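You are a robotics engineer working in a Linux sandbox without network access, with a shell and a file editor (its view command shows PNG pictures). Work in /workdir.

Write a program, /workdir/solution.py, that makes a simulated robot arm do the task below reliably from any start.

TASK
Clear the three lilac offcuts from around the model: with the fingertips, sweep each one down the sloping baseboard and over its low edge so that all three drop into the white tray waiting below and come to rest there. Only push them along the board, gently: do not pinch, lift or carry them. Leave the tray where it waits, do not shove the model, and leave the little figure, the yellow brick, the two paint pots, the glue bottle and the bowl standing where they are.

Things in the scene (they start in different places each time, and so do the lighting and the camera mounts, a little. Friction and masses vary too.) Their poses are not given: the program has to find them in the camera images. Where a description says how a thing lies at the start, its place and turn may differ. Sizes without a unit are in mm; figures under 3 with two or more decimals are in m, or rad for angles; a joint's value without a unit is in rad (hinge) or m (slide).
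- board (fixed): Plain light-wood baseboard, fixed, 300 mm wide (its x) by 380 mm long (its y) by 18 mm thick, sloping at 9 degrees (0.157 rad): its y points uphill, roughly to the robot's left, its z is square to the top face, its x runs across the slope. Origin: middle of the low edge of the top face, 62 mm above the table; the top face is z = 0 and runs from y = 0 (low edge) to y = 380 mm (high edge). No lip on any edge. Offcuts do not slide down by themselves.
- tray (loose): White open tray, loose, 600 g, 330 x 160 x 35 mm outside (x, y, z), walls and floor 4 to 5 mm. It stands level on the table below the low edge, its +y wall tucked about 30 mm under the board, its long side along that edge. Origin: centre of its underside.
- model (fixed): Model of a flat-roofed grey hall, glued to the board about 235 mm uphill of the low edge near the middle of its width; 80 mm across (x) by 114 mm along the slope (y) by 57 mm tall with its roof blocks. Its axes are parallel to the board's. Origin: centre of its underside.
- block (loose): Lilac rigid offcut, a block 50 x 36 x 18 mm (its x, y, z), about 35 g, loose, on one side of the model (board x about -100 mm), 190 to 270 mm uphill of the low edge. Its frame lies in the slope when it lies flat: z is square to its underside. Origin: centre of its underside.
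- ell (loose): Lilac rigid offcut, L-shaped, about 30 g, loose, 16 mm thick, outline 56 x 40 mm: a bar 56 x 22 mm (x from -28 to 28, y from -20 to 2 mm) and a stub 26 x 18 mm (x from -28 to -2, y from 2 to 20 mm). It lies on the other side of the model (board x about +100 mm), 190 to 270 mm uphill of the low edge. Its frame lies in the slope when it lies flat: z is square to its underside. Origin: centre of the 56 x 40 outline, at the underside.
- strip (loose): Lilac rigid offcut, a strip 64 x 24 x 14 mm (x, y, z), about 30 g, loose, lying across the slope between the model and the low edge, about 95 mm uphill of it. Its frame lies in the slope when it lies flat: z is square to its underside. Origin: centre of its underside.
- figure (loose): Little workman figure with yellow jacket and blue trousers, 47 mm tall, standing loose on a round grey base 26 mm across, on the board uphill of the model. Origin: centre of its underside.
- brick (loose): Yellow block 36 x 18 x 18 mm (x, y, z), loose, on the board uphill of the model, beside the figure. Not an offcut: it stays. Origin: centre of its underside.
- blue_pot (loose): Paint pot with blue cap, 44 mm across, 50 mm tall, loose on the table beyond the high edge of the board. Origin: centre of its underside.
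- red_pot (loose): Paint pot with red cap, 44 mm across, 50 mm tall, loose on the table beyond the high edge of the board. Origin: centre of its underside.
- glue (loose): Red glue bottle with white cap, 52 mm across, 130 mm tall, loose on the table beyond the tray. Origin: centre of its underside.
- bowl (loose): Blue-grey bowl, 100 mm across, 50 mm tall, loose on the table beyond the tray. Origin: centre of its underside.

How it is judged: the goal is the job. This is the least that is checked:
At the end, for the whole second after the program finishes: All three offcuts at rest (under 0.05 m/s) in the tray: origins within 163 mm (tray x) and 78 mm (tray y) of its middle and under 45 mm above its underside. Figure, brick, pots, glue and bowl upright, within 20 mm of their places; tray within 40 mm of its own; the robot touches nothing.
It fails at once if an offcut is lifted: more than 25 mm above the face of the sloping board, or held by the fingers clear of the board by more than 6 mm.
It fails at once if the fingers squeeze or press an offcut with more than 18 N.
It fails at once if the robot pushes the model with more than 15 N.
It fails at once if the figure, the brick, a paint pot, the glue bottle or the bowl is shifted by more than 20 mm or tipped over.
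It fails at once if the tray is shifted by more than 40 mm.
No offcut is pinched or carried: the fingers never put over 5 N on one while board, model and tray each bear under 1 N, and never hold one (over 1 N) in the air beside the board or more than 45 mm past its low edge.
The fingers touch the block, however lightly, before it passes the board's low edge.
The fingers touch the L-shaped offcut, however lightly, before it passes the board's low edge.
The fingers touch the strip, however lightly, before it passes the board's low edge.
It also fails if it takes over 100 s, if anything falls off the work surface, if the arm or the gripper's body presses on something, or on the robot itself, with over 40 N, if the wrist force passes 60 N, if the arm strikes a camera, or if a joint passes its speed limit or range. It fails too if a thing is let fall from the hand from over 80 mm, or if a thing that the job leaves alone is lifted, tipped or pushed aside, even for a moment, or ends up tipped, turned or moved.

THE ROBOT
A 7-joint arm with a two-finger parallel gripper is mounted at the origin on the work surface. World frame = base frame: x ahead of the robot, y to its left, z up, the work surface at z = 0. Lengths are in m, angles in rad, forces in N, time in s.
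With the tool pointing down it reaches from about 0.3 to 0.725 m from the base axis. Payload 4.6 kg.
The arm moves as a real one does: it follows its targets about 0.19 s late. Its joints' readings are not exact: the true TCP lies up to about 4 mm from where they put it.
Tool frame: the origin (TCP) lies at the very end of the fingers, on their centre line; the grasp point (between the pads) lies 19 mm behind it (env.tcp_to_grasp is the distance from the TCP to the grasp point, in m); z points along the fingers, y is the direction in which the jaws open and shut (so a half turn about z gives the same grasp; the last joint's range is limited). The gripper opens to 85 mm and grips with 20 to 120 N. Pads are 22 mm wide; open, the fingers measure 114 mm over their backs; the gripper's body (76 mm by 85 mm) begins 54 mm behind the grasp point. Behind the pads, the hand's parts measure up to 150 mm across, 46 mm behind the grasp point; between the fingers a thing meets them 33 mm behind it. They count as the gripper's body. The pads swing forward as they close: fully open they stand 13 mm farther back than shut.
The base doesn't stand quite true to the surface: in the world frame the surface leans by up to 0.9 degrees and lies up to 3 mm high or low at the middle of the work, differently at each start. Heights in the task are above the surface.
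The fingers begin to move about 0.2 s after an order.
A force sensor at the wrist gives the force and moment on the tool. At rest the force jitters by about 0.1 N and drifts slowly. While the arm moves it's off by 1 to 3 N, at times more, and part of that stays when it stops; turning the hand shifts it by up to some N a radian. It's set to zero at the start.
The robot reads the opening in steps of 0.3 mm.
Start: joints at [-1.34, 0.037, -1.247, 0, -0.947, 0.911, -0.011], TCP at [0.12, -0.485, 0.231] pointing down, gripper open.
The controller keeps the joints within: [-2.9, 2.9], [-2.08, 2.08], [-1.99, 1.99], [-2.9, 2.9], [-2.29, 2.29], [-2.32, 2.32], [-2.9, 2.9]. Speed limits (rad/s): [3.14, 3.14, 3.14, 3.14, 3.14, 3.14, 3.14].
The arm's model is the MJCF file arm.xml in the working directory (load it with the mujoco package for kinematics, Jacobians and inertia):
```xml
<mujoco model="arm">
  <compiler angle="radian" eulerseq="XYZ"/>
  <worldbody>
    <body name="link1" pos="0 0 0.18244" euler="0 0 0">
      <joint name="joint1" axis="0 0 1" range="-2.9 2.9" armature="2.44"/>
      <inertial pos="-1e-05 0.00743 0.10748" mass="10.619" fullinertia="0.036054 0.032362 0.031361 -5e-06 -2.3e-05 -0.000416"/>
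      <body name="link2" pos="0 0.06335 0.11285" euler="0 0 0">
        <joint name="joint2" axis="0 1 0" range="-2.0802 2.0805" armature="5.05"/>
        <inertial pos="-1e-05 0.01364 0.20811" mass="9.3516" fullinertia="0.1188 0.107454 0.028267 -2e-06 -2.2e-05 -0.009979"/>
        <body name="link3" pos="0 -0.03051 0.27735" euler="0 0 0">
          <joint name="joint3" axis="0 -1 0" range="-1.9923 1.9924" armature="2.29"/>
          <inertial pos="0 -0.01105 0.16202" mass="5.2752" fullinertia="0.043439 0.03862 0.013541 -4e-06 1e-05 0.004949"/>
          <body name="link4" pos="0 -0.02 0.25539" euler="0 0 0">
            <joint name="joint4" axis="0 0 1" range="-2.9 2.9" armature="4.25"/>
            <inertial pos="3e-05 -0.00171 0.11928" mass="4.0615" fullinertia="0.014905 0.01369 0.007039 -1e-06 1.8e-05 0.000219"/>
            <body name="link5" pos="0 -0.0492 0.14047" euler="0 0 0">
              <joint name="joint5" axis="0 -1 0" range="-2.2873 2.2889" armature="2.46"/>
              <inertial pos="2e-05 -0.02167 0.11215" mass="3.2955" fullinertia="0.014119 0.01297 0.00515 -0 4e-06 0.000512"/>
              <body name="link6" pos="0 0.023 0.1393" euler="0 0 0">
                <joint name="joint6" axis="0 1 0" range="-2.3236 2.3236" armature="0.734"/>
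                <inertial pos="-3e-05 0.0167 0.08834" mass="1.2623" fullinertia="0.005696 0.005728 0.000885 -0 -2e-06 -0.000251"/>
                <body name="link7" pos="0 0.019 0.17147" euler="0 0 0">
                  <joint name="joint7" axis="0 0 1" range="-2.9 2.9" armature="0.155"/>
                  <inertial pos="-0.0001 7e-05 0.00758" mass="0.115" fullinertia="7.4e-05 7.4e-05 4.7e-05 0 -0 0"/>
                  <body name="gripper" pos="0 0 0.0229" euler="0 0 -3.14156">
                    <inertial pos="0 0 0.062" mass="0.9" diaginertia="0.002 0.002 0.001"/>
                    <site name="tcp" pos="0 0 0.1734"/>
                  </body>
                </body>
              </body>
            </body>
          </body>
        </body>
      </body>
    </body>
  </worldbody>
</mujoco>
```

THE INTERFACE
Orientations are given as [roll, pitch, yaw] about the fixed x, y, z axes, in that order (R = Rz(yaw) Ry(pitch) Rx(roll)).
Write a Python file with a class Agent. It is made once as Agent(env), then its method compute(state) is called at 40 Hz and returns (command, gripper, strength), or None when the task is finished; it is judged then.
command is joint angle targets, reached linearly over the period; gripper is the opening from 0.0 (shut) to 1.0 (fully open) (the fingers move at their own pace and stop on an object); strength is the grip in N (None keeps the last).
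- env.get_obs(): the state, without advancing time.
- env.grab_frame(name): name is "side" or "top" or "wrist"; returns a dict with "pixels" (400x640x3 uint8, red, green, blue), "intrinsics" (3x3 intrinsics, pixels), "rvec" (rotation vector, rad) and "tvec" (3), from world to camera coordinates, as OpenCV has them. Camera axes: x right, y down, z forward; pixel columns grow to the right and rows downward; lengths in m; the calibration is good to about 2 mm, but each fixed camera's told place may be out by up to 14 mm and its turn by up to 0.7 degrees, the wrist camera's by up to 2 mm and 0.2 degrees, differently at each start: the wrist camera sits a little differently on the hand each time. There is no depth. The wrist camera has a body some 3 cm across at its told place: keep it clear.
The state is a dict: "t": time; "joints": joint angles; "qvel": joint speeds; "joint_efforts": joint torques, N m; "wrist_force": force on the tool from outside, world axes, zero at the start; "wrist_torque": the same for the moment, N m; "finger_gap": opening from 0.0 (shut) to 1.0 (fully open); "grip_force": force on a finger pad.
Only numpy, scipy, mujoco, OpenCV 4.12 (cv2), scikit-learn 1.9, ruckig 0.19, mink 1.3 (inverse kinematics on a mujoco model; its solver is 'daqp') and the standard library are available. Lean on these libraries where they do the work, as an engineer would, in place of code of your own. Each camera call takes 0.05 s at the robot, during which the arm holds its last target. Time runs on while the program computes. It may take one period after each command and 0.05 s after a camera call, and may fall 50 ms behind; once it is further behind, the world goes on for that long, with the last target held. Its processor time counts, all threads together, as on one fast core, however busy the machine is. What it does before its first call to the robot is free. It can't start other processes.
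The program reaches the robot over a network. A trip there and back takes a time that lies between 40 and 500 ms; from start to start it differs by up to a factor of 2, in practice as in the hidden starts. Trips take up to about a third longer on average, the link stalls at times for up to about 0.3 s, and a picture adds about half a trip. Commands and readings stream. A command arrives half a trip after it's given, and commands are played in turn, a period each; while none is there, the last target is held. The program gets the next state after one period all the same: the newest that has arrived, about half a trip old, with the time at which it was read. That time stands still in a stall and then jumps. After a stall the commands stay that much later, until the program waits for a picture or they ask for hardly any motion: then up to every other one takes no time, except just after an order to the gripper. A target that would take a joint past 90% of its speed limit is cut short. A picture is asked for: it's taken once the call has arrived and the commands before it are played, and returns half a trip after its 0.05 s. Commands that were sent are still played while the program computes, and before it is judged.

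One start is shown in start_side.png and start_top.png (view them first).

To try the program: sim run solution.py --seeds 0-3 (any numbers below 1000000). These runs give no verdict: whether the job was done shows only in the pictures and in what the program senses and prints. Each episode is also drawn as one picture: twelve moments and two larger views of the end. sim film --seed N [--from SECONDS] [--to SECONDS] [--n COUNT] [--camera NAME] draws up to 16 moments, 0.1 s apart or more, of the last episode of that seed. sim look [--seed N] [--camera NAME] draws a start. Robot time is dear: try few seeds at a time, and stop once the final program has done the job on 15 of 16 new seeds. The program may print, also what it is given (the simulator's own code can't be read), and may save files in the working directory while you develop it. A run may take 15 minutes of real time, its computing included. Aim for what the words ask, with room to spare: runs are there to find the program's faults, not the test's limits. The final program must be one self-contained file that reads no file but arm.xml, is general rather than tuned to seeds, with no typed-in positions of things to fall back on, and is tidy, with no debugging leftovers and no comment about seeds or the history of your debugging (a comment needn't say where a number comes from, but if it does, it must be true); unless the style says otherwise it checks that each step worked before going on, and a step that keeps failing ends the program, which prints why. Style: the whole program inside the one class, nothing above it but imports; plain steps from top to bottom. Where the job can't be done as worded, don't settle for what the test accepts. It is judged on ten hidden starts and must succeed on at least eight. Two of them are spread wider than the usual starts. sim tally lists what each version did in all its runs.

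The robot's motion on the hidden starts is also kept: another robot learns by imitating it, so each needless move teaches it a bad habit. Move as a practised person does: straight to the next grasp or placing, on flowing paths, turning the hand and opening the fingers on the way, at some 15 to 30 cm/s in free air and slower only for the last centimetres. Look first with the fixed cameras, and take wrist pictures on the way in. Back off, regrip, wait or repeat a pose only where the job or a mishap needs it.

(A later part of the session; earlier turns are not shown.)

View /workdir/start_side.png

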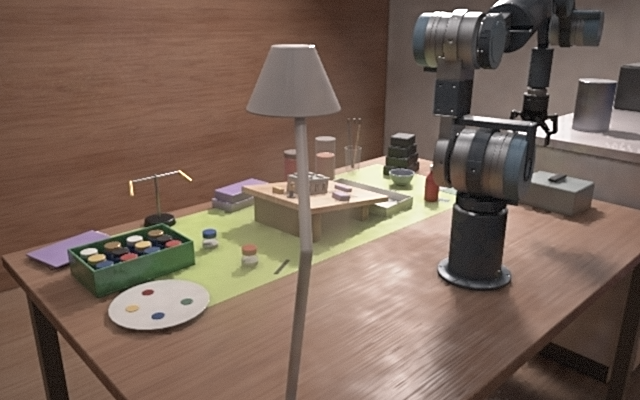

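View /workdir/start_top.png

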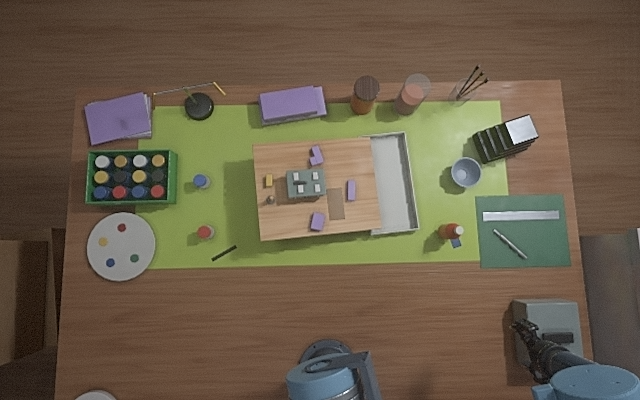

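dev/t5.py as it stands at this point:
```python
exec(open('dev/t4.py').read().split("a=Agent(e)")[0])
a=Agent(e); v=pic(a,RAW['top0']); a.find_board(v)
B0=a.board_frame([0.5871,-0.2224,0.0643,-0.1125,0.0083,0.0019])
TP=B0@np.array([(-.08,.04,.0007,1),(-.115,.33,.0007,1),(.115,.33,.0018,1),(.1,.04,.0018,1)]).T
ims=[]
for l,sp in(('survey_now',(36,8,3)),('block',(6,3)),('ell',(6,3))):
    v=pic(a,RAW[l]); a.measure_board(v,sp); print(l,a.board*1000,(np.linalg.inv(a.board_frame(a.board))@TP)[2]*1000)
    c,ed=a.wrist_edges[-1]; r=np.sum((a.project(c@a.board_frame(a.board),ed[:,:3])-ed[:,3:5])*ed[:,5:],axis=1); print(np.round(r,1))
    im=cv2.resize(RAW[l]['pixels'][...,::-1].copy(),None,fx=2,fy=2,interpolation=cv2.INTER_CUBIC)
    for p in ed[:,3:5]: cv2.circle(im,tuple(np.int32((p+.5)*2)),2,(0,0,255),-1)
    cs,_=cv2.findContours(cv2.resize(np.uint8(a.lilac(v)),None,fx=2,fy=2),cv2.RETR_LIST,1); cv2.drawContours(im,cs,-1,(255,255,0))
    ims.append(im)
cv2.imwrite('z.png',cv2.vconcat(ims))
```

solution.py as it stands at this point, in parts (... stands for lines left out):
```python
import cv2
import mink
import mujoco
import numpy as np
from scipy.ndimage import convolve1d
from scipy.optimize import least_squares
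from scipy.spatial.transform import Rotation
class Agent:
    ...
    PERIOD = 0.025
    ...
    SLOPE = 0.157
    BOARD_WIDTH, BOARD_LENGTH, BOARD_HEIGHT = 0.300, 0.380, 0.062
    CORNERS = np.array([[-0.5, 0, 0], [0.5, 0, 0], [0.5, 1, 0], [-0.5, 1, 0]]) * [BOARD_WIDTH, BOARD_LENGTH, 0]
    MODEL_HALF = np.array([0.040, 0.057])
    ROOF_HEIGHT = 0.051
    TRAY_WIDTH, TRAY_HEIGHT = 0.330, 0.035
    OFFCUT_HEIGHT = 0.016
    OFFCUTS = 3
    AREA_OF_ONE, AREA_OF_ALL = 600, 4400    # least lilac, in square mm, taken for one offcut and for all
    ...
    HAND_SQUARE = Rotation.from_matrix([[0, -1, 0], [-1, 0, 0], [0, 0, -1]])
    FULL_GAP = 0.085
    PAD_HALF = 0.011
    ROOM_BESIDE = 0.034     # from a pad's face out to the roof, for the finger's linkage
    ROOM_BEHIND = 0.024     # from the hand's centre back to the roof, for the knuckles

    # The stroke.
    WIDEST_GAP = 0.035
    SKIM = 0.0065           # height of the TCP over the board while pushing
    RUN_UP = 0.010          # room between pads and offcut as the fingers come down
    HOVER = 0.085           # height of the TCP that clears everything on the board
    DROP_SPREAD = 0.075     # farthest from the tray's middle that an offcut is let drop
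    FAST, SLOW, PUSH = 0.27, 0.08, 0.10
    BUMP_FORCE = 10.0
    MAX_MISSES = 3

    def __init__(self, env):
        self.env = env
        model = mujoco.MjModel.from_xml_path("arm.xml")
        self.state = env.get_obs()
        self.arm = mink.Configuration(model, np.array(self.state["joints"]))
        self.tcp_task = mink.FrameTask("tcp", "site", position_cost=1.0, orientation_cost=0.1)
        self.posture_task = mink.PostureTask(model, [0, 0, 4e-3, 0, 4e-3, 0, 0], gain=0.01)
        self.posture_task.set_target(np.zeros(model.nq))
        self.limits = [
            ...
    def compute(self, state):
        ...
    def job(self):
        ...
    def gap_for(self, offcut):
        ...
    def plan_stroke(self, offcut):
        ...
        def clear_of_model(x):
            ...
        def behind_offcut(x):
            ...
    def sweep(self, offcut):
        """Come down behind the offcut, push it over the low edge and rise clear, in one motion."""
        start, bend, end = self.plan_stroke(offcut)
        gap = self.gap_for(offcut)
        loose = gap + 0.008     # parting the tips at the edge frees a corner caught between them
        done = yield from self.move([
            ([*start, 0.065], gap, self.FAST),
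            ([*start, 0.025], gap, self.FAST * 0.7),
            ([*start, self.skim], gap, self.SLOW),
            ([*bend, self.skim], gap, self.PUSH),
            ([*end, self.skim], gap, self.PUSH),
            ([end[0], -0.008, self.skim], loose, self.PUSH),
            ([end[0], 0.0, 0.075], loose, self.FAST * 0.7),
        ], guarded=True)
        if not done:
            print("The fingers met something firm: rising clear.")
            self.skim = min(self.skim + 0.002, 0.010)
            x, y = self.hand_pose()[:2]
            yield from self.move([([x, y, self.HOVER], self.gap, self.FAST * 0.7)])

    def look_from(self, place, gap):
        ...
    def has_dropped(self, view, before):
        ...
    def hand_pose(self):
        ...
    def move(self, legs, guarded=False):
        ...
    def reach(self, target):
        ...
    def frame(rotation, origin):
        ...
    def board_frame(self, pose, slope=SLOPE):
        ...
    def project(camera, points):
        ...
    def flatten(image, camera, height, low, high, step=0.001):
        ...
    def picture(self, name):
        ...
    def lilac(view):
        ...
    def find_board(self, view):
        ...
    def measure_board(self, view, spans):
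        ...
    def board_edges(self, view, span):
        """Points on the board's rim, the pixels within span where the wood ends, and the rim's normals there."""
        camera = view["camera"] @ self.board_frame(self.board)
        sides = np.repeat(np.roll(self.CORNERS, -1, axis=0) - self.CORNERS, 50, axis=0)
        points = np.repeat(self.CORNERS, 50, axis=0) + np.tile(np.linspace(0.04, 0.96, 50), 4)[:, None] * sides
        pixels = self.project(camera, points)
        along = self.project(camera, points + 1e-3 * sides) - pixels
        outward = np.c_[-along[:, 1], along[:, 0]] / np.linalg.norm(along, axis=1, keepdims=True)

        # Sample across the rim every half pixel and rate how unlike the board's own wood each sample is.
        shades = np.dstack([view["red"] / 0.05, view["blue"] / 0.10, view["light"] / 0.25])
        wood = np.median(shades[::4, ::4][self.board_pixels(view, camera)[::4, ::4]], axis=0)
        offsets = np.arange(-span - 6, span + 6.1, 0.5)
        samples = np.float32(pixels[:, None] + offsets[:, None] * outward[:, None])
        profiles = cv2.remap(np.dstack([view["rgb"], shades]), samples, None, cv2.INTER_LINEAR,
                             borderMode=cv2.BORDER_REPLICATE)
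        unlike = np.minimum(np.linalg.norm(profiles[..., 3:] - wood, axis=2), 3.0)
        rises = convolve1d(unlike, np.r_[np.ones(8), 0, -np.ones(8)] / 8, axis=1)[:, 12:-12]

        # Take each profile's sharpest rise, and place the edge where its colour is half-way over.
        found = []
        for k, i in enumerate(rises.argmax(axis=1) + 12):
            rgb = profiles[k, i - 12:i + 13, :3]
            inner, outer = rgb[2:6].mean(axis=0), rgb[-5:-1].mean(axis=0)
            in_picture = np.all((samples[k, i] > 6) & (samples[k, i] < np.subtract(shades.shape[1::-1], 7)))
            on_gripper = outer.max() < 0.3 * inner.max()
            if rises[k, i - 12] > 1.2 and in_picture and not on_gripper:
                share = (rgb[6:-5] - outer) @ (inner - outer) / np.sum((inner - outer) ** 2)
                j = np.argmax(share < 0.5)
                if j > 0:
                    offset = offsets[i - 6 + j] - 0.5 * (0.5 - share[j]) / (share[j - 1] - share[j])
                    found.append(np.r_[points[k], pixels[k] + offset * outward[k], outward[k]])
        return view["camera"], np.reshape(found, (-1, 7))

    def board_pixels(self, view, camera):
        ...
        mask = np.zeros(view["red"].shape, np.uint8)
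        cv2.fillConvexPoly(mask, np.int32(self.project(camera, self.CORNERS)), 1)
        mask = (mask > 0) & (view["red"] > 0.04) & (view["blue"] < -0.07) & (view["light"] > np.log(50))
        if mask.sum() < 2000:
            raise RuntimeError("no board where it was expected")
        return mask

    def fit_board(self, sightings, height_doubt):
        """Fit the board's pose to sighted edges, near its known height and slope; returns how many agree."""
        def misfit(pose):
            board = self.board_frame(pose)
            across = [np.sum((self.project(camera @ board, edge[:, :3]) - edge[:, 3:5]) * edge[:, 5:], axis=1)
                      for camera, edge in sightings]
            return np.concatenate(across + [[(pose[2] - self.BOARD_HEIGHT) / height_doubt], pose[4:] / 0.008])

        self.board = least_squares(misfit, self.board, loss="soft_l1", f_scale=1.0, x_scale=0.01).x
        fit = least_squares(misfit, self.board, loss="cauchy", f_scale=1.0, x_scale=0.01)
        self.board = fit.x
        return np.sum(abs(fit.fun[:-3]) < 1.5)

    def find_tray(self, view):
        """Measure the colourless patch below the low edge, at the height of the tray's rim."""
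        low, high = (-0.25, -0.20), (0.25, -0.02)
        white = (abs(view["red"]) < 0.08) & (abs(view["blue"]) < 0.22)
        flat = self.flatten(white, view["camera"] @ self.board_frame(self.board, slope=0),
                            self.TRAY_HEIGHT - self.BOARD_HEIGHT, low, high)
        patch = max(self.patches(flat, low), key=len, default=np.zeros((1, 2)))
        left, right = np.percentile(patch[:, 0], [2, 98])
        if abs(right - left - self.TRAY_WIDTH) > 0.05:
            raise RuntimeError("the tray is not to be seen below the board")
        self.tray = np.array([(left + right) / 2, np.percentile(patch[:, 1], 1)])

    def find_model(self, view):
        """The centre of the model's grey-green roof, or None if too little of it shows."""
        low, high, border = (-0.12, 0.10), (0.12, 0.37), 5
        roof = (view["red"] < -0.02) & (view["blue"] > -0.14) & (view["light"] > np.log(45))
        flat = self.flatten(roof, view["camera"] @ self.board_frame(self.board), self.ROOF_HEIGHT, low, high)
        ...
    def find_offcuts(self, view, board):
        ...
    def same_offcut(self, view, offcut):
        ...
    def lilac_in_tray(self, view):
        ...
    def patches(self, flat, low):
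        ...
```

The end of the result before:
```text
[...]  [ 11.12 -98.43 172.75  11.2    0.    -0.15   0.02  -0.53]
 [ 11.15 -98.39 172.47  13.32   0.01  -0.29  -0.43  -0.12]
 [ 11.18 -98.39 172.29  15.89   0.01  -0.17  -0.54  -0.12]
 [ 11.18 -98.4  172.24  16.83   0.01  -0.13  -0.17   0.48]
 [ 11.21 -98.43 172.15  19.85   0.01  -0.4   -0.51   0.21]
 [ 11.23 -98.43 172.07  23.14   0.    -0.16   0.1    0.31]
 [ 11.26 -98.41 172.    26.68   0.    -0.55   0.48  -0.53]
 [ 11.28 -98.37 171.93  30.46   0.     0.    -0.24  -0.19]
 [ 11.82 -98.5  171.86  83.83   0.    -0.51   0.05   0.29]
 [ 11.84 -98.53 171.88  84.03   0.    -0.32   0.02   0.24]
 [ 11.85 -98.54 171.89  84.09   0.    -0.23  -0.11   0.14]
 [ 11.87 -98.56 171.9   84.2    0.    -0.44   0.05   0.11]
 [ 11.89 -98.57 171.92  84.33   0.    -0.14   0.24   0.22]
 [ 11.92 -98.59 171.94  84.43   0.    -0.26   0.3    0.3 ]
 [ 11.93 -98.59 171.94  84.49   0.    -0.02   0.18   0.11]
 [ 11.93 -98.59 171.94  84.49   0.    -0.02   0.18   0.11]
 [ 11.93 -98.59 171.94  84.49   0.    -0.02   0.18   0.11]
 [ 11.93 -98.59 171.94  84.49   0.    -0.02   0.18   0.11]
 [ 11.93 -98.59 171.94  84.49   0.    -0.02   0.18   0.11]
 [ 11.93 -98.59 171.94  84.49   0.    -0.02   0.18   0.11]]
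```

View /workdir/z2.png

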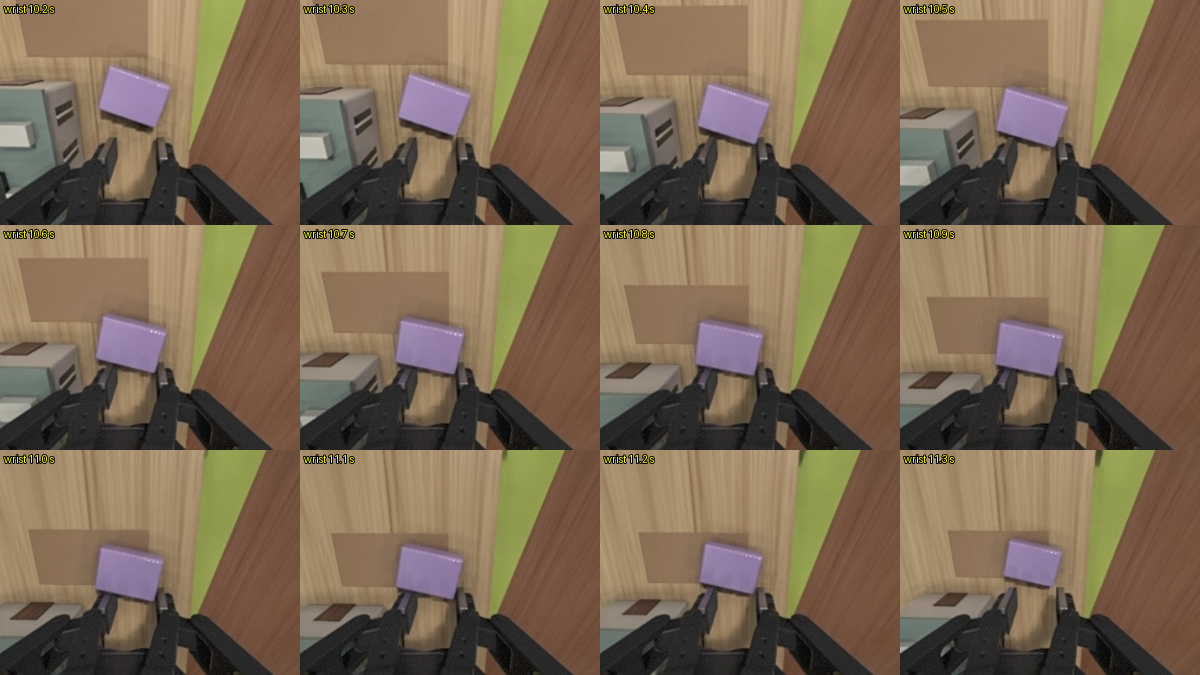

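```bash
cd /workdir; cat > dev/t7.py <<'E'
import sys,glob,pickle; sys.path.insert(0,'.')
from solution import *
np.set_printoptions(precision=1,suppress=True,linewidth=220)
for f in sorted(glob.glob('dev/run_*.pkl')):
    log,pics=pickle.load(open(f,'rb'))
    class E:
        def get_obs(s): return log[0][0]
        def grab_frame(s,n): return s.f
    e=E(); a=Agent(e); final=log[min(len(log)-1,700)][2]; print(f[-9:-4],final*1e3)
    T=np.array([l[0]['t'] for l in log])
    for i,(l,v,b) in enumerate(pics):
        if l[0]!='w': continue
        e.f=v['raw']; view=a.picture(''); a.board=final.copy(); B=a.board_frame(final)
        C=np.linalg.inv(B)@np.linalg.inv(a.frame(Rotation.from_rotvec(np.ravel(e.f['rvec'])),e.f['tvec']))
        if C[1,3]<0: continue
        cam,ed=a.board_edges(view,5)
        r=np.sum((a.project(cam@B,ed[:,:3])-ed[:,3:5])*ed[:,5:],axis=1)
        out=[]
        for n,k in (('low',ed[:,1]==0),('+x',ed[:,0]==.15),('high',abs(ed[:,1]-.38)<1e-9),('-x',ed[:,0]==-.15)):
            if k.sum(): out.append(f'{n}:{k.sum()} '+str(np.array([np.median(c) for c in np.array_split(r[k],min(3,k.sum()))])))
        a.fit_board([(cam,ed)],.004)
        print('   ',l,C[:3,3]*1e3,*out,'| alone',a.board*1e3)
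E
python dev/t7.py
```

```text
20167 [ 584.  -137.1   61.    67.6    5.5  -11.4]
    wrist 3.3 [  5.2  23.3 319.7] low:50 [ 0.1 -0.  -0.2] +x:31 [0.1 0.3 0.5] -x:36 [-0.2 -0.5 -0.3] | alone [ 584.4 -137.2   61.3   69.     1.7   -1.8]
    wrist 8.5 [-109.2  196.   228.7] high:23 [-0.2  0.1  0.5] -x:28 [1.  0.5 0.8] | alone [ 584.3 -136.2   62.    66.7   -0.4  -15.1]
    wrist 14.9 [ 75.8 224.5 227.3] +x:25 [ 0.1 -0.   0.2] high:39 [-0.4 -0.1  0.4] -x:13 [ 0.1 -0.1 -0.4] | alone [ 583.5 -137.4   62.8   66.8    1.3  -17.2]
80500 [513.6 -66.4  65.4 -94.    5.5 -12.1]
    wrist 3.5 [ 14.6  33.4 298.3] low:50 [ 0.2  0.3 -0.1] +x:32 [0.  0.1 0.1] -x:38 [ 0.7  0.1 -0.1] | alone [514.2 -66.3  65.8 -94.2   0.9   0. ]
    wrist 8.9 [ 87.1 200.9 225.6] +x:24 [-0.4 -0.2  0.4] high:34 [-0.2 -0.1  0. ] -x:12 [-0.2 -0.4 -0.7] | alone [514.5 -66.1  66.9 -90.2   0.4  -8.3]
    wrist 15.6 [-104.   196.9  228. ] +x:4 [-0.4 -0.6 -0.9] high:22 [0.2 0.4 0.5] -x:30 [ 0.1 -0.  -0.2] | alone [513.5 -66.9  66.  -94.5   3.5 -14.3]
24261 [ 601.4 -269.5   69.    82.2  -14.    -6.8]
    wrist 3.4 [-36.2  34.1 306. ] low:50 [0.1 0.  0.1] +x:34 [0.  0.1 0.2] high:5 [ 0.1 -0.6  0.5] -x:34 [-0.3 -0.2 -0.3] | alone [ 601.2 -269.5   69.2   82.4  -14.5   -6.7]
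    wrist 8.5 [-110.8  176.2  227.9] +x:5 [-0.5 -0.6 -0.6] high:21 [0.6 0.7 0.9] -x:28 [0.2 0.3 0.4] | alone [ 600.8 -269.9   63.7   80.     1.    -8.5]
    wrist 15.1 [ 79.6 197.2 227.6] +x:25 [-0.1 -0.  -0. ] high:32 [-0.5  0.   0. ] -x:15 [-0.2 -0.2 -0.1] | alone [ 601.7 -269.4   68.4   83.6  -11.2   -7.6]
61147 [429.5  -2.   64.3 -64.3  -5.1 -13.6]
    wrist 3.6 [-38.7  33.7 304.6] low:50 [-0.2 -0.1  0. ] +x:33 [-0.2  0.2  0.6] -x:33 [-0.3 -0.4 -0.3] | alone [430.2  -2.2  65.5 -61.3  -9.5  -2.4]
    wrist 9.1 [ 88.5 212.8 226.6] +x:24 [0.1 0.3 0.7] high:35 [-0.3 -0.1 -0.1] -x:10 [0.3 0.2 0.1] | alone [430.9  -1.1  62.7 -59.5  -2.5 -10.4]
    wrist 15.9 [-109.1  219.4  227.1] high:32 [-0.4 -0.5  0.2] -x:29 [0.6 0.9 1. ] | alone [430.1  -0.9  62.  -63.7  -1.  -15.4]
88886 [602.3 -92.4  63.8  82.1 -12.   -0.4]
    wrist 4.1 [-10.3  26.8 304.3] low:50 [ 0.1 -0.2  0.1] +x:31 [-0.1  0.1 -0. ] -x:33 [-0.  -0.1  0. ] | alone [602.3 -92.4  63.8  82.1 -11.9  -0.4]
    wrist 9.6 [-115.2  149.2  227.9] +x:2 [-2.2 -2.4] high:6 [1.8 4.  6. ] -x:26 [0.8 1.1 1.2] | alone [601.8 -92.8  59.3  77.7  -3.2 -30.8]
    wrist 15.9 [ 80.8 212.5 227. ] +x:25 [-1.3 -1.  -0.9] high:31 [-0.7 -0.2 -0. ] -x:14 [0.5 0.4 0.2] | alone [603.  -92.4  64.3  82.8 -11.7  -3.1]
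88936 [ 592.7 -104.6   65.2  193.2  -11.3   -5.9]
    wrist 4.3 [-29.8  25.8 303.5] low:50 [ 0.2 -0.   0. ] +x:32 [ 0.1  0.2 -0.1] -x:32 [-0.1  0.   0.6] | alone [ 592.8 -104.5   64.6  193.4   -7.5   -4.3]
    wrist 10.1 [ 82.2 207.3 227.3] +x:24 [-0.4 -0.5 -0.4] high:32 [-0.2 -0.5 -0.3] -x:13 [0.3 0.2 0. ] | alone [ 593.2 -104.2   64.5  194.    -9.    -4.3]
    wrist 17.2 [-102.5  216.4  228.2] +x:4 [0.2 0.4 0.3] high:30 [0.9 0.2 0.4] -x:29 [-0.3 -0.7 -1. ] | alone [ 591.2 -105.    61.6  189.8   -1.4   -5.1]
67310 [600.7 -16.1  62.6  71.3  -5.6 -14.8]
    wrist 3.4 [-31.   19.7 304.6] low:50 [ 0.3 -0.2 -0.1] +x:31 [-0.1 -0.3  0.2] -x:30 [0.6 0.4 0.1] | alone [601.7 -16.1  63.5  71.6 -12.2  -0.6]
    wrist 8.4 [ 87.4 185.  225.9] +x:26 [-0.1 -0.1  0.4] high:26 [-0.2 -0.2 -0.5] -x:15 [ 0.6  0.  -0.2] | alone [600.7 -15.3  64.   72.1 -11.1 -13.3]
    wrist 15.0 [-104.4  203.3  227.9] +x:1 [0.2] high:25 [ 0.3 -0.1  0.1] -x:31 [-0.1 -0.5 -0.4] | alone [600.1 -16.2  61.3  70.4  -1.7 -13.4]
40233 [ 621.4 -269.7   64.7  108.3   -9.     2.3]
    wrist 2.9 [-13.9  32.5 297.5] low:50 [ 0.1  0.  -0.1] +x:34 [-0.2 -0.5 -1. ] -x:36 [0.8 0.7 0.6] | alone [ 621.7 -269.6   63.9  106.5   -4.8    2.2]
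    wrist 8.1 [-106.3  210.1  228.2] +x:3 [-0.1 -0.2 -0.1] high:27 [0.6 0.3 0.2] -x:30 [-0.5 -0.7 -1.2] | alone [ 619.5 -269.9   61.7  103.7   -0.5    1. ]
    wrist 11.4 [-100.5   77.5  218.2] +x:10 [-1.6 -1.7 -1.7] -x:34 [-0.2 -0.3 -0.9] | alone [ 622.  -284.2   62.   104.2   -4.3   -0.3]
    wrist 12.9 [-47.   88.9 411.6] low:50 [-1.2 -1.1 -1.2] +x:50 [0.3 0.1 0.1] high:21 [-0.1 -0.   0. ] -x:50 [-0.5 -0.6 -0.8] | alone [ 620.6 -270.9   64.8  107.3   -5.9    0.3]
    wrist 14.5 [-100.1  101.9  239. ] +x:20 [2.3 1.3 1.6] -x:37 [-0.  -0.3 -0.9] | alone [ 620.7 -275.4   62.   105.    -7.6   -0.4]
    wrist 19.9 [ 79.2 212.9 226.9] +x:25 [-0.2 -0.5 -0.7] high:34 [-0.4 -0.6 -0.4] -x:12 [0.1 0.1 0.1] | alone [ 621.1 -269.7   63.5  106.1   -3.5    1.2]
08806 [ 560.8 -122.4   63.5  195.7    1.    -0.1]
    wrist 3.2 [-34.5  39.8 313.9] low:50 [-0.2 -0.2 -0.3] +x:32 [-0.2 -0.   0.8] -x:32 [0.2 1.5 0.7] | alone [ 561.1 -122.5   63.   195.4   -4.4   -4.6]
    wrist 8.6 [-107.6  146.9  226.3] +x:10 [0.  0.1 0.1] -x:30 [-1.5 -0.4 -0.9] | alone [ 563.8 -137.6   62.   198.2    0.4    0.1]
    wrist 11.3 [-118.5   92.4  213.5] +x:8 [-1.5 -1.3  0.1] -x:26 [ 0.1 -0.3 -0.8] | alone [ 563.7 -140.4   62.   191.7   -1.7   -0.3]
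    wrist 12.9 [-60.6  91.9 407.2] low:50 [-1.7 -1.8 -2.1] +x:50 [0.2 0.6 0.6] high:19 [0.5 0.6 0.5] -x:49 [-0.8  0.5 -0.7] | alone [ 560.5 -124.2   64.   195.9   -0.4    0.8]
    wrist 14.7 [-115.8  109.9  230.9] +x:15 [1.5 1.3 1.3] -x:29 [ 0.2 -0.2 -0.6] | alone [ 560.4 -125.7   62.   191.3   -0.5   -0.1]
    wrist 20.6 [ 84.8 224.2 227.7] +x:24 [-1.3 -0.5 -0.3] high:36 [-1.1 -0.7 -0.1] -x:5 [0.5 0.5 0.4] | alone [ 562.5 -121.1   63.2  200.9    1.2    0.4]
```

```bash
cd /workdir; cp solution.py dev/old_solution.py; python - <<'E'
s=open('solution.py').read()
def rep(a,b):
    global s
    assert s.count(a)==1,a
    s=s.replace(a,b)
old=s[s.index("    def fit_board"):s.index("    def find_tray")]
rep(old,'''    def fit_board(self, sightings, height_doubt):
        """Fit the board's pose to sighted edges, near its known height and lean; returns how many points agree.

        The joint readings err differently from place to place, so each earlier sighting may shift a little
        against the newest one: otherwise that disagreement would be taken for a lean of the board.
        """
        def pixel_errors(unknowns):
            shifts = np.r_[unknowns[6:], 0, 0, 0].reshape(-1, 3)
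            errors = []
            for (camera, edge), shift in zip(sightings, shifts):
                pixels = self.project(camera @ self.board_frame(unknowns[:6] + np.r_[shift, 0, 0, 0]), edge[:, :3])
                errors.append(np.sum((pixels - edge[:, 3:5]) * edge[:, 5:], axis=1))
            return np.concatenate(errors)

        def misfit(unknowns):
            # Neighbouring points share their errors, so each counts for little, and strays for less.
            return np.r_[0.3 * np.arcsinh(pixel_errors(unknowns) / 0.5),
                         (unknowns[2] - self.BOARD_HEIGHT) / height_doubt,
                         unknowns[4:6] / self.LEAN_DOUBT, unknowns[6:] / self.ARM_DOUBT]

        unknowns = least_squares(misfit, np.r_[self.board, np.zeros(3 * len(sightings) - 3)], x_scale=0.01).x
        self.board = unknowns[:6]
        return np.sum(abs(pixel_errors(unknowns)) < 1.5)

''')
rep("    MAX_MISSES = 3\n","    MAX_MISSES = 3\n\n    # Expected errors: of the table's lean, and of the arm's place between one picture and the next.\n    LEAN_DOUBT, ARM_DOUBT = 0.007, 0.0015\n")
rep("SKIM = 0.0065 ","SKIM = 0.008  ")
rep("        found = []\n","        found = [[], [], [], []]\n")
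rep("found.append(np.r_[","found[k // 50].append(np.r_[")
rep('np.reshape(found, (-1, 7))','np.reshape([point for side in found if len(side) >= 10 for point in side], (-1, 7))')
rep("min(self.skim + 0.002, 0.010)","min(self.skim + 0.0015, 0.011)")
open('solution.py','w').write(s)
E
cat > dev/t8.py <<'E'
import sys,glob,pickle,time,importlib; sys.path[:0]=['.','dev']
import numpy as np
np.set_printoptions(precision=1,suppress=True,linewidth=220)
import solution, old_solution
from scipy.spatial.transform import Rotation
truth={'88936':[((-18,129),-1),((100,302),-1.2),((-99,309),-1.7)],'88886':[((8,131),.3),((-109,243),-1.3),((98,308),.6)],'08806':[None,((-118,205),7.2)]}
for f in sorted(glob.glob('dev/run_*.pkl')):
  log,pics=pickle.load(open(f,'rb')); tag=f[-9:-4]; used=[]
  for mod in (old_solution,solution):
    class E:
        def get_obs(s): return log[0][0]
        def grab_frame(s,n): return s.f
    e=E(); a=mod.Agent(e); e.f=pics[0][1]['raw']; a.find_board(a.picture('')); out=[]; n=0; tm=0
    for l,v,b in pics[1:]:
        if l[0]!='w': continue
        e.f=v['raw']; C=np.linalg.inv(a.board_frame(b))@np.linalg.inv(a.frame(Rotation.from_rotvec(np.ravel(e.f['rvec'])),e.f['tvec']))
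        if C[1,3]<0 or C[2,3]>.35: continue
        t=time.process_time(); a.measure_board(a.picture(''),(6,3) if n else (36,8,3)); tm=max(tm,time.process_time()-t)
        if mod is old_solution: used.append(a.board.copy())
        s=f'z{a.board[2]*1e3:.1f} {a.board[4:]*1e3}'
        tr=truth.get(tag,[])
        if n<len(tr) and tr[n]:
            p=a.board_frame(used[n])@[tr[n][0][0]/1e3,tr[n][0][1]/1e3,tr[n][1]/1e3,1]; s+=f' CONTACT {(np.linalg.inv(a.board_frame(a.board))@p)[2]*1e3:.1f}'
        out.append(s); n+=1
    print(tag,mod.__name__[:3],' | '.join(out),round(tm,2))
E
python dev/t8.py; python dev/t5.py | grep -E '^(survey|block|ell)'; python dev/t4.py | cut -c1-130 | awk 'NR>4' | grep -vc ' T '
```

```text
20167 old z61.4 [ 0.5 -1.5] | z61.1 [ 3.9 -7.9] | z61.0 [  5.5 -11.4] 0.12
20167 sol z61.5 [ 0.2 -0.4] | z61.7 [ 1.3 -7.4] | z62.0 [  2.1 -11.3] 0.14
80500 old z65.8 [0.6 0.3] | z65.4 [  5.8 -10.6] | z65.4 [  5.5 -12.1] 0.13
80500 sol z65.7 [1. 0.] | z66.5 [ 2.1 -7.2] | z66.2 [ 1.1 -9.8] 0.13
24261 old z69.2 [-14.4  -7.1] | z69.2 [-15.8  -8.2] | z69.0 [-14.   -6.8] 0.11
24261 sol z68.1 [-5.8 -1.7] | z66.8 [-8.1 -5.7] | z67.4 [-8.1 -7.1] 0.12
61147 old z65.4 [-9.2 -2.8] | z64.6 [ -6.  -14.8] | z64.3 [ -5.1 -13.6] 0.1
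61147 sol z64.9 [-4.2 -0.9] | z64.1 [-6.  -9.7] | z64.2 [ -5.5 -10.6] 0.13
88886 old z63.8 [-12.   -0.4] CONTACT 0.3 | z63.6 [-9.8  9.6] CONTACT -1.3 | z63.5 [-9.7 -1. ] CONTACT 0.6 0.1
88886 sol z63.0 [-5.2 -0.5] CONTACT 0.2 | z62.8 [-5.3  0.3] CONTACT -0.3 | z63.0 [-7.4 -2.7] CONTACT 0.3 0.13
88936 old z64.5 [-7.3 -3.7] CONTACT -1.0 | z64.7 [-8.9 -5.8] CONTACT -1.2 | z65.2 [-11.3  -5.9] CONTACT -1.7 0.11
88936 sol z64.0 [-3.4 -1.4] CONTACT -1.1 | z63.6 [-5.8 -3.9] CONTACT -0.9 | z63.7 [-6.8 -4.1] CONTACT -1.8 0.14
67310 old z63.4 [-11.9  -0.4] | z62.4 [ -4.7 -14.6] | z62.6 [ -5.6 -14.8] 0.11
67310 sol z62.6 [-5.5 -0.6] | z62.4 [ -6.1 -10.3] | z62.5 [ -6.2 -11.4] 0.13
40233 old z63.9 [-4.4  2.1] | z64.4 [-8.5 -2.8] | z64.6 [-8.4 -9.8] | z64.9 [-10.8  -5.9] | z65.2 [-9.7  0.1] 0.12
40233 sol z63.6 [-2.7  0.4] | z63.4 [-4.1  1.4] | z63.6 [-4.3  1.3] | z62.9 [-6.1  2.1] | z63.8 [-5.2  2.3] 0.25
08806 old z63.0 [-3.3 -4.4] | z62.2 [  3.2 -32.6] CONTACT 7.2 | z62.3 [  3.3 -26. ] | z62.6 [  1.  -18.2] | z63.7 [ 0.9 -1.2] 0.1
08806 sol z62.9 [-1.5 -1.1] | z63.5 [ 1.6 -2.5] CONTACT 1.5 | z63.4 [-0.  -1.8] | z63.0 [-0.8 -1. ] | z63.7 [ 0.4 -3.6] 0.28
survey_now [ 586.857 -221.919   64.245 -113.692    2.672    0.293] [1.233 2.886 3.437 1.903]
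block [ 587.332 -220.911   64.732 -114.186    4.834   -1.601] [0.965 1.993 2.153 1.33 ]
ell [ 587.04  -221.223   64.44  -114.406    4.726   -1.036] [1.164 2.223 2.501 1.62 ]
0
```

```bash
cd /workdir; python -m pyflakes solution.py; awk 'length>120' solution.py; sim run solution.py --seeds 1010 | grep -v drawn; sim run solution.py --seeds 2000-2007 | grep -v -e drawn -e printed
```

```text
seed 1010: ran (22.32 s, 0.21 s of it while the program computed)
  peaks (forces smoothed over 0.04 s; joint_speed as a share of its limit): {'wrist_N': 0.95, 'joint_speed': 0.2}
  printed:
    The board is clear and the offcuts are in the tray.
1 run
seed 2000: ran (22.64 s, 1.09 s of it while the program computed)
  peaks (forces smoothed over 0.04 s; joint_speed as a share of its limit): {'wrist_N': 1.16, 'joint_speed': 0.22}
    The board is clear and the offcuts are in the tray.
seed 2001: ran (22.5 s, 0.69 s of it while the program computed)
  peaks (forces smoothed over 0.04 s; joint_speed as a share of its limit): {'wrist_N': 1.15, 'joint_speed': 0.22}
    The board is clear and the offcuts are in the tray.
seed 2002: ran (23.78 s, 0.89 s of it while the program computed)
  peaks (forces smoothed over 0.04 s; joint_speed as a share of its limit): {'wrist_N': 0.97, 'joint_speed': 0.26}
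    The board is clear and the offcuts are in the tray.
seed 2003: ran (22.82 s, 0.95 s of it while the program computed)
  peaks (forces smoothed over 0.04 s; joint_speed as a share of its limit): {'wrist_N': 1.22, 'joint_speed': 0.19}
    The board is clear and the offcuts are in the tray.
seed 2004: ran (21.22 s, 0.11 s of it while the program computed)
  peaks (forces smoothed over 0.04 s; joint_speed as a share of its limit): {'wrist_N': 1.18, 'joint_speed': 0.3}
    The board is clear and the offcuts are in the tray.
seed 2005: ran (22.07 s, 0.12 s of it while the program computed)
  peaks (forces smoothed over 0.04 s; joint_speed as a share of its limit): {'wrist_N': 0.97, 'joint_speed': 0.2}
    The board is clear and the offcuts are in the tray.
seed 2006: ran (22.28 s, 0.27 s of it while the program computed)
  peaks (forces smoothed over 0.04 s; joint_speed as a share of its limit): {'wrist_N': 1.08, 'joint_speed': 0.22}
    The board is clear and the offcuts are in the tray.
seed 2007: ran (22.36 s, 0.31 s of it while the program computed)
  peaks (forces smoothed over 0.04 s; joint_speed as a share of its limit): {'wrist_N': 1.08, 'joint_speed': 0.23}
    The board is clear and the offcuts are in the tray.
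8 run
```

```bash
cd /workdir; sim run solution.py --seeds 2008-2015 | grep -v -e drawn -e printed; python - <<'E'
import cv2,glob
ims=[]
for s in range(2000,2016):
    a=cv2.imread(glob.glob(f'pics/film_*_{s}.png')[0])
    ims.append(cv2.putText(cv2.resize(a[675:,:600],(480,360),interpolation=cv2.INTER_AREA),str(s),(400,350),0,.8,(0,255,255),2))
cv2.imwrite('z.png',cv2.vconcat([cv2.hconcat(ims[i:i+4]) for i in range(0,16,4)]))
E
sim tally | tail -3
```

View /workdir/z.png

```text
seed 2008: ran (21.22 s, 0.62 s of it while the program computed)
  peaks (forces smoothed over 0.04 s; joint_speed as a share of its limit): {'wrist_N': 0.97, 'joint_speed': 0.23}
    The board is clear and the offcuts are in the tray.
seed 2009: ran (21.21 s, 0.46 s of it while the program computed)
  peaks (forces smoothed over 0.04 s; joint_speed as a share of its limit): {'wrist_N': 1.16, 'joint_speed': 0.2}
    The board is clear and the offcuts are in the tray.
seed 2010: ran (22.67 s, 0.57 s of it while the program computed)
  peaks (forces smoothed over 0.04 s; joint_speed as a share of its limit): {'wrist_N': 1.19, 'joint_speed': 0.26}
    The board is clear and the offcuts are in the tray.
seed 2011: ran (21.78 s, 0.64 s of it while the program computed)
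  peaks (forces smoothed over 0.04 s; joint_speed as a share of its limit): {'wrist_N': 1.16, 'joint_speed': 0.24}
    The board is clear and the offcuts are in the tray.
seed 2012: ran (20.62 s, 0.28 s of it while the program computed)
  peaks (forces smoothed over 0.04 s; joint_speed as a share of its limit): {'wrist_N': 0.98, 'joint_speed': 0.22}
    The board is clear and the offcuts are in the tray.
seed 2013: ran (21.36 s, 0.13 s of it while the program computed)
  peaks (forces smoothed over 0.04 s; joint_speed as a share of its limit): {'wrist_N': 0.98, 'joint_speed': 0.26}
    The board is clear and the offcuts are in the tray.
seed 2014: ran (21.83 s, 0.33 s of it while the program computed)
  peaks (forces smoothed over 0.04 s; joint_speed as a share of its limit): {'wrist_N': 0.96, 'joint_speed': 0.25}
    The board is clear and the offcuts are in the tray.
seed 2015: ran (21.61 s, 0.46 s of it while the program computed)
  peaks (forces smoothed over 0.04 s; joint_speed as a share of its limit): {'wrist_N': 0.96, 'joint_speed': 0.21}
    The board is clear and the offcuts are in the tray.
8 run
version 7, solution.py: 16 runs, on seeds 1000-1015; peak wrist force 21 N, highest fall 28 mm, largest shift of a thing to be left alone 0 mm
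version 8, dev/logged.py: 1 runs, on seeds 1010; peak wrist force 21 N, highest fall 16 mm, largest shift of a thing to be left alone 0 mm
version 9, solution.py as it stands: 17 runs, on seeds 1010,2000-2015; peak wrist force 1 N, highest fall 29 mm, largest shift of a thing to be left alone 0 mm
```

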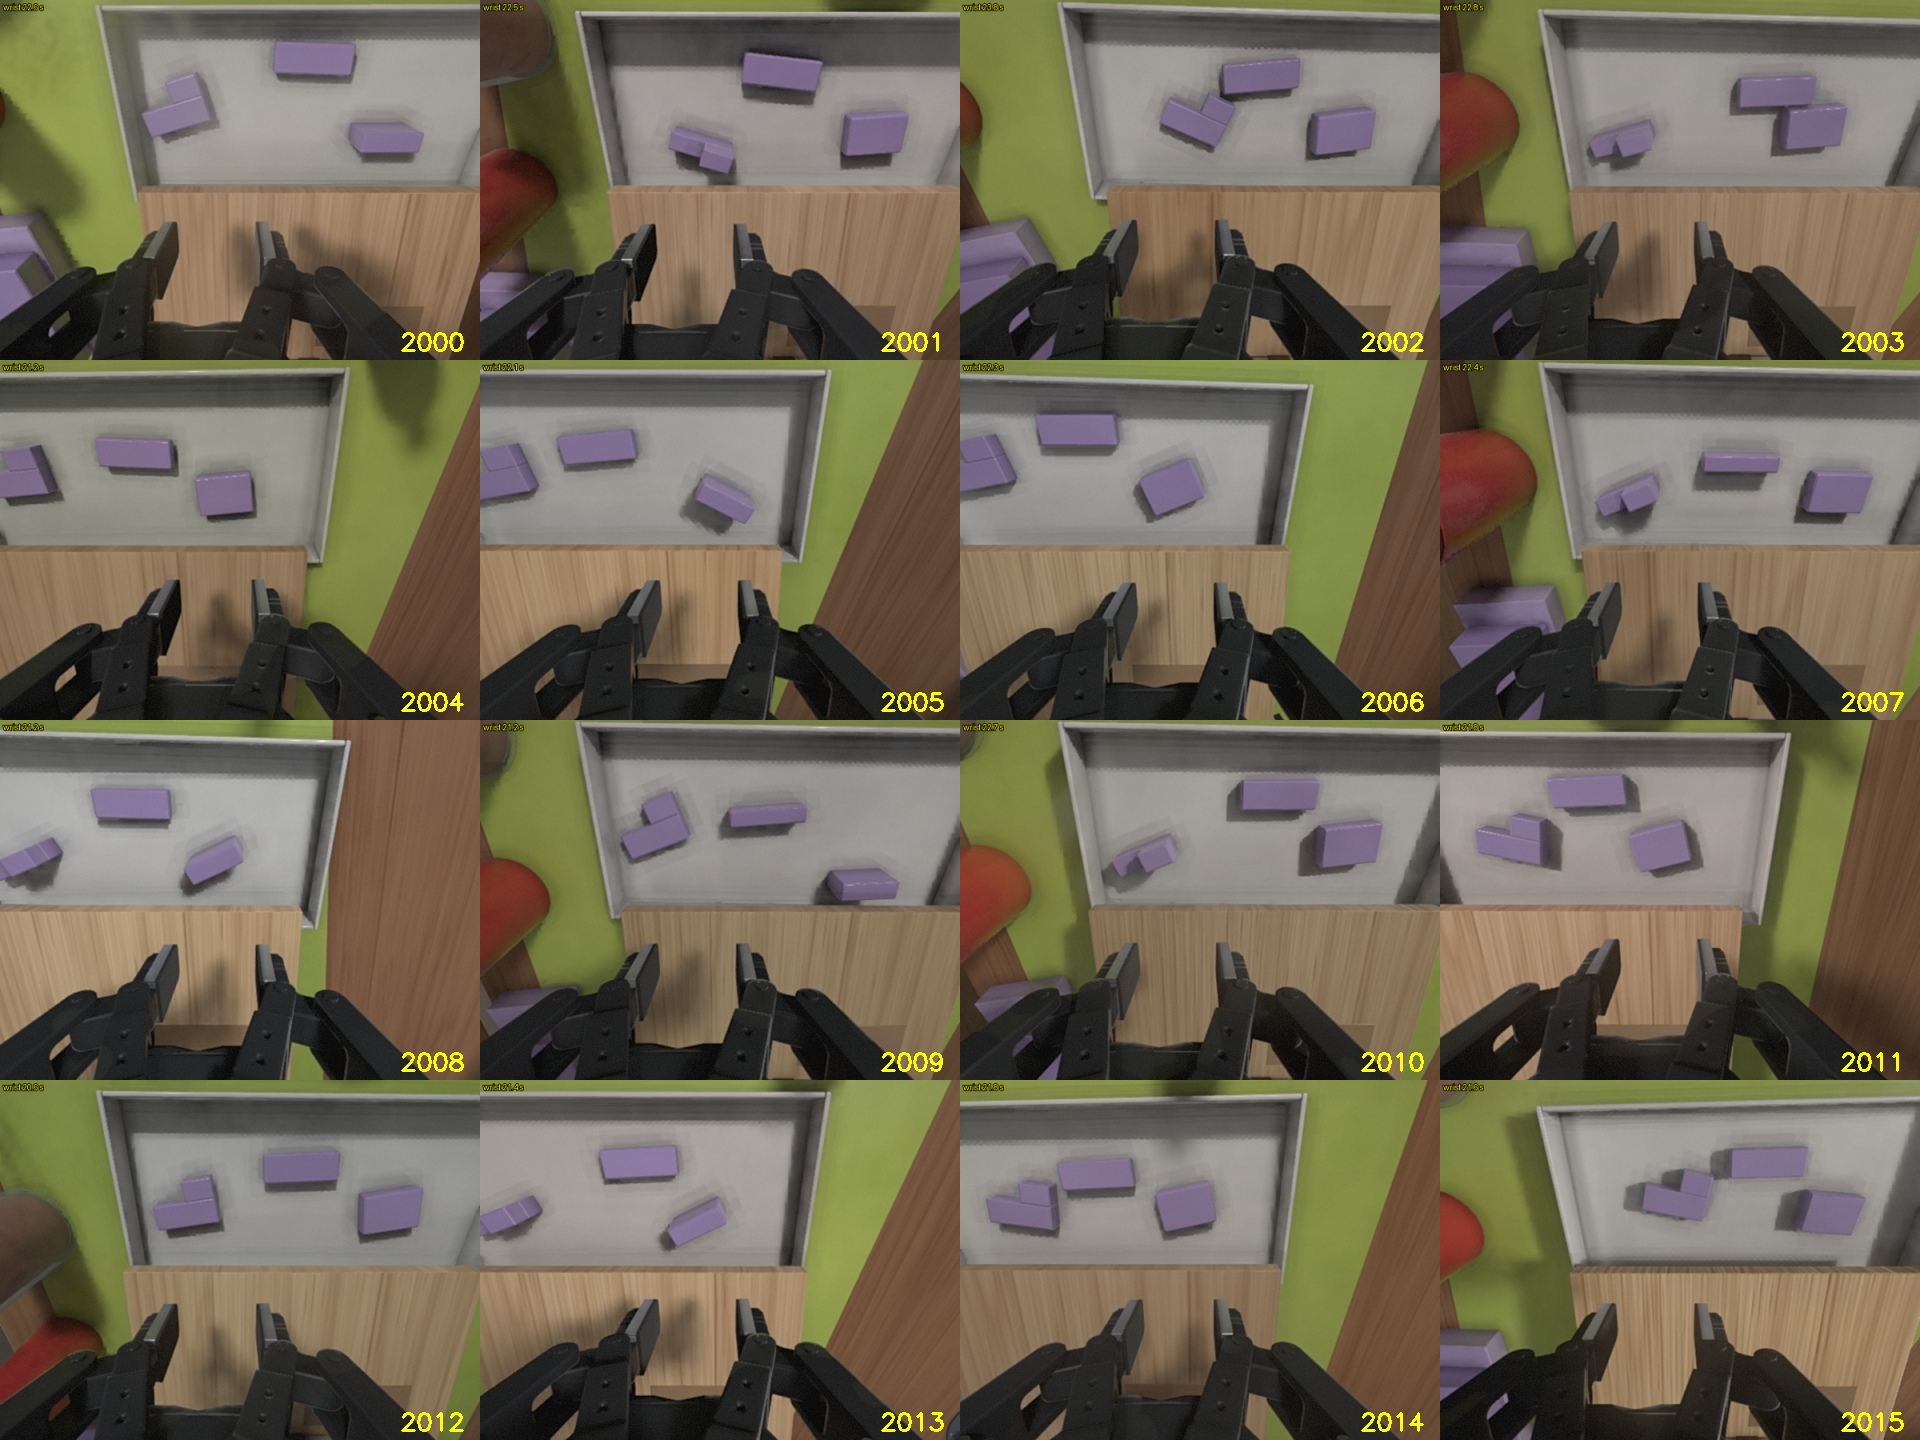

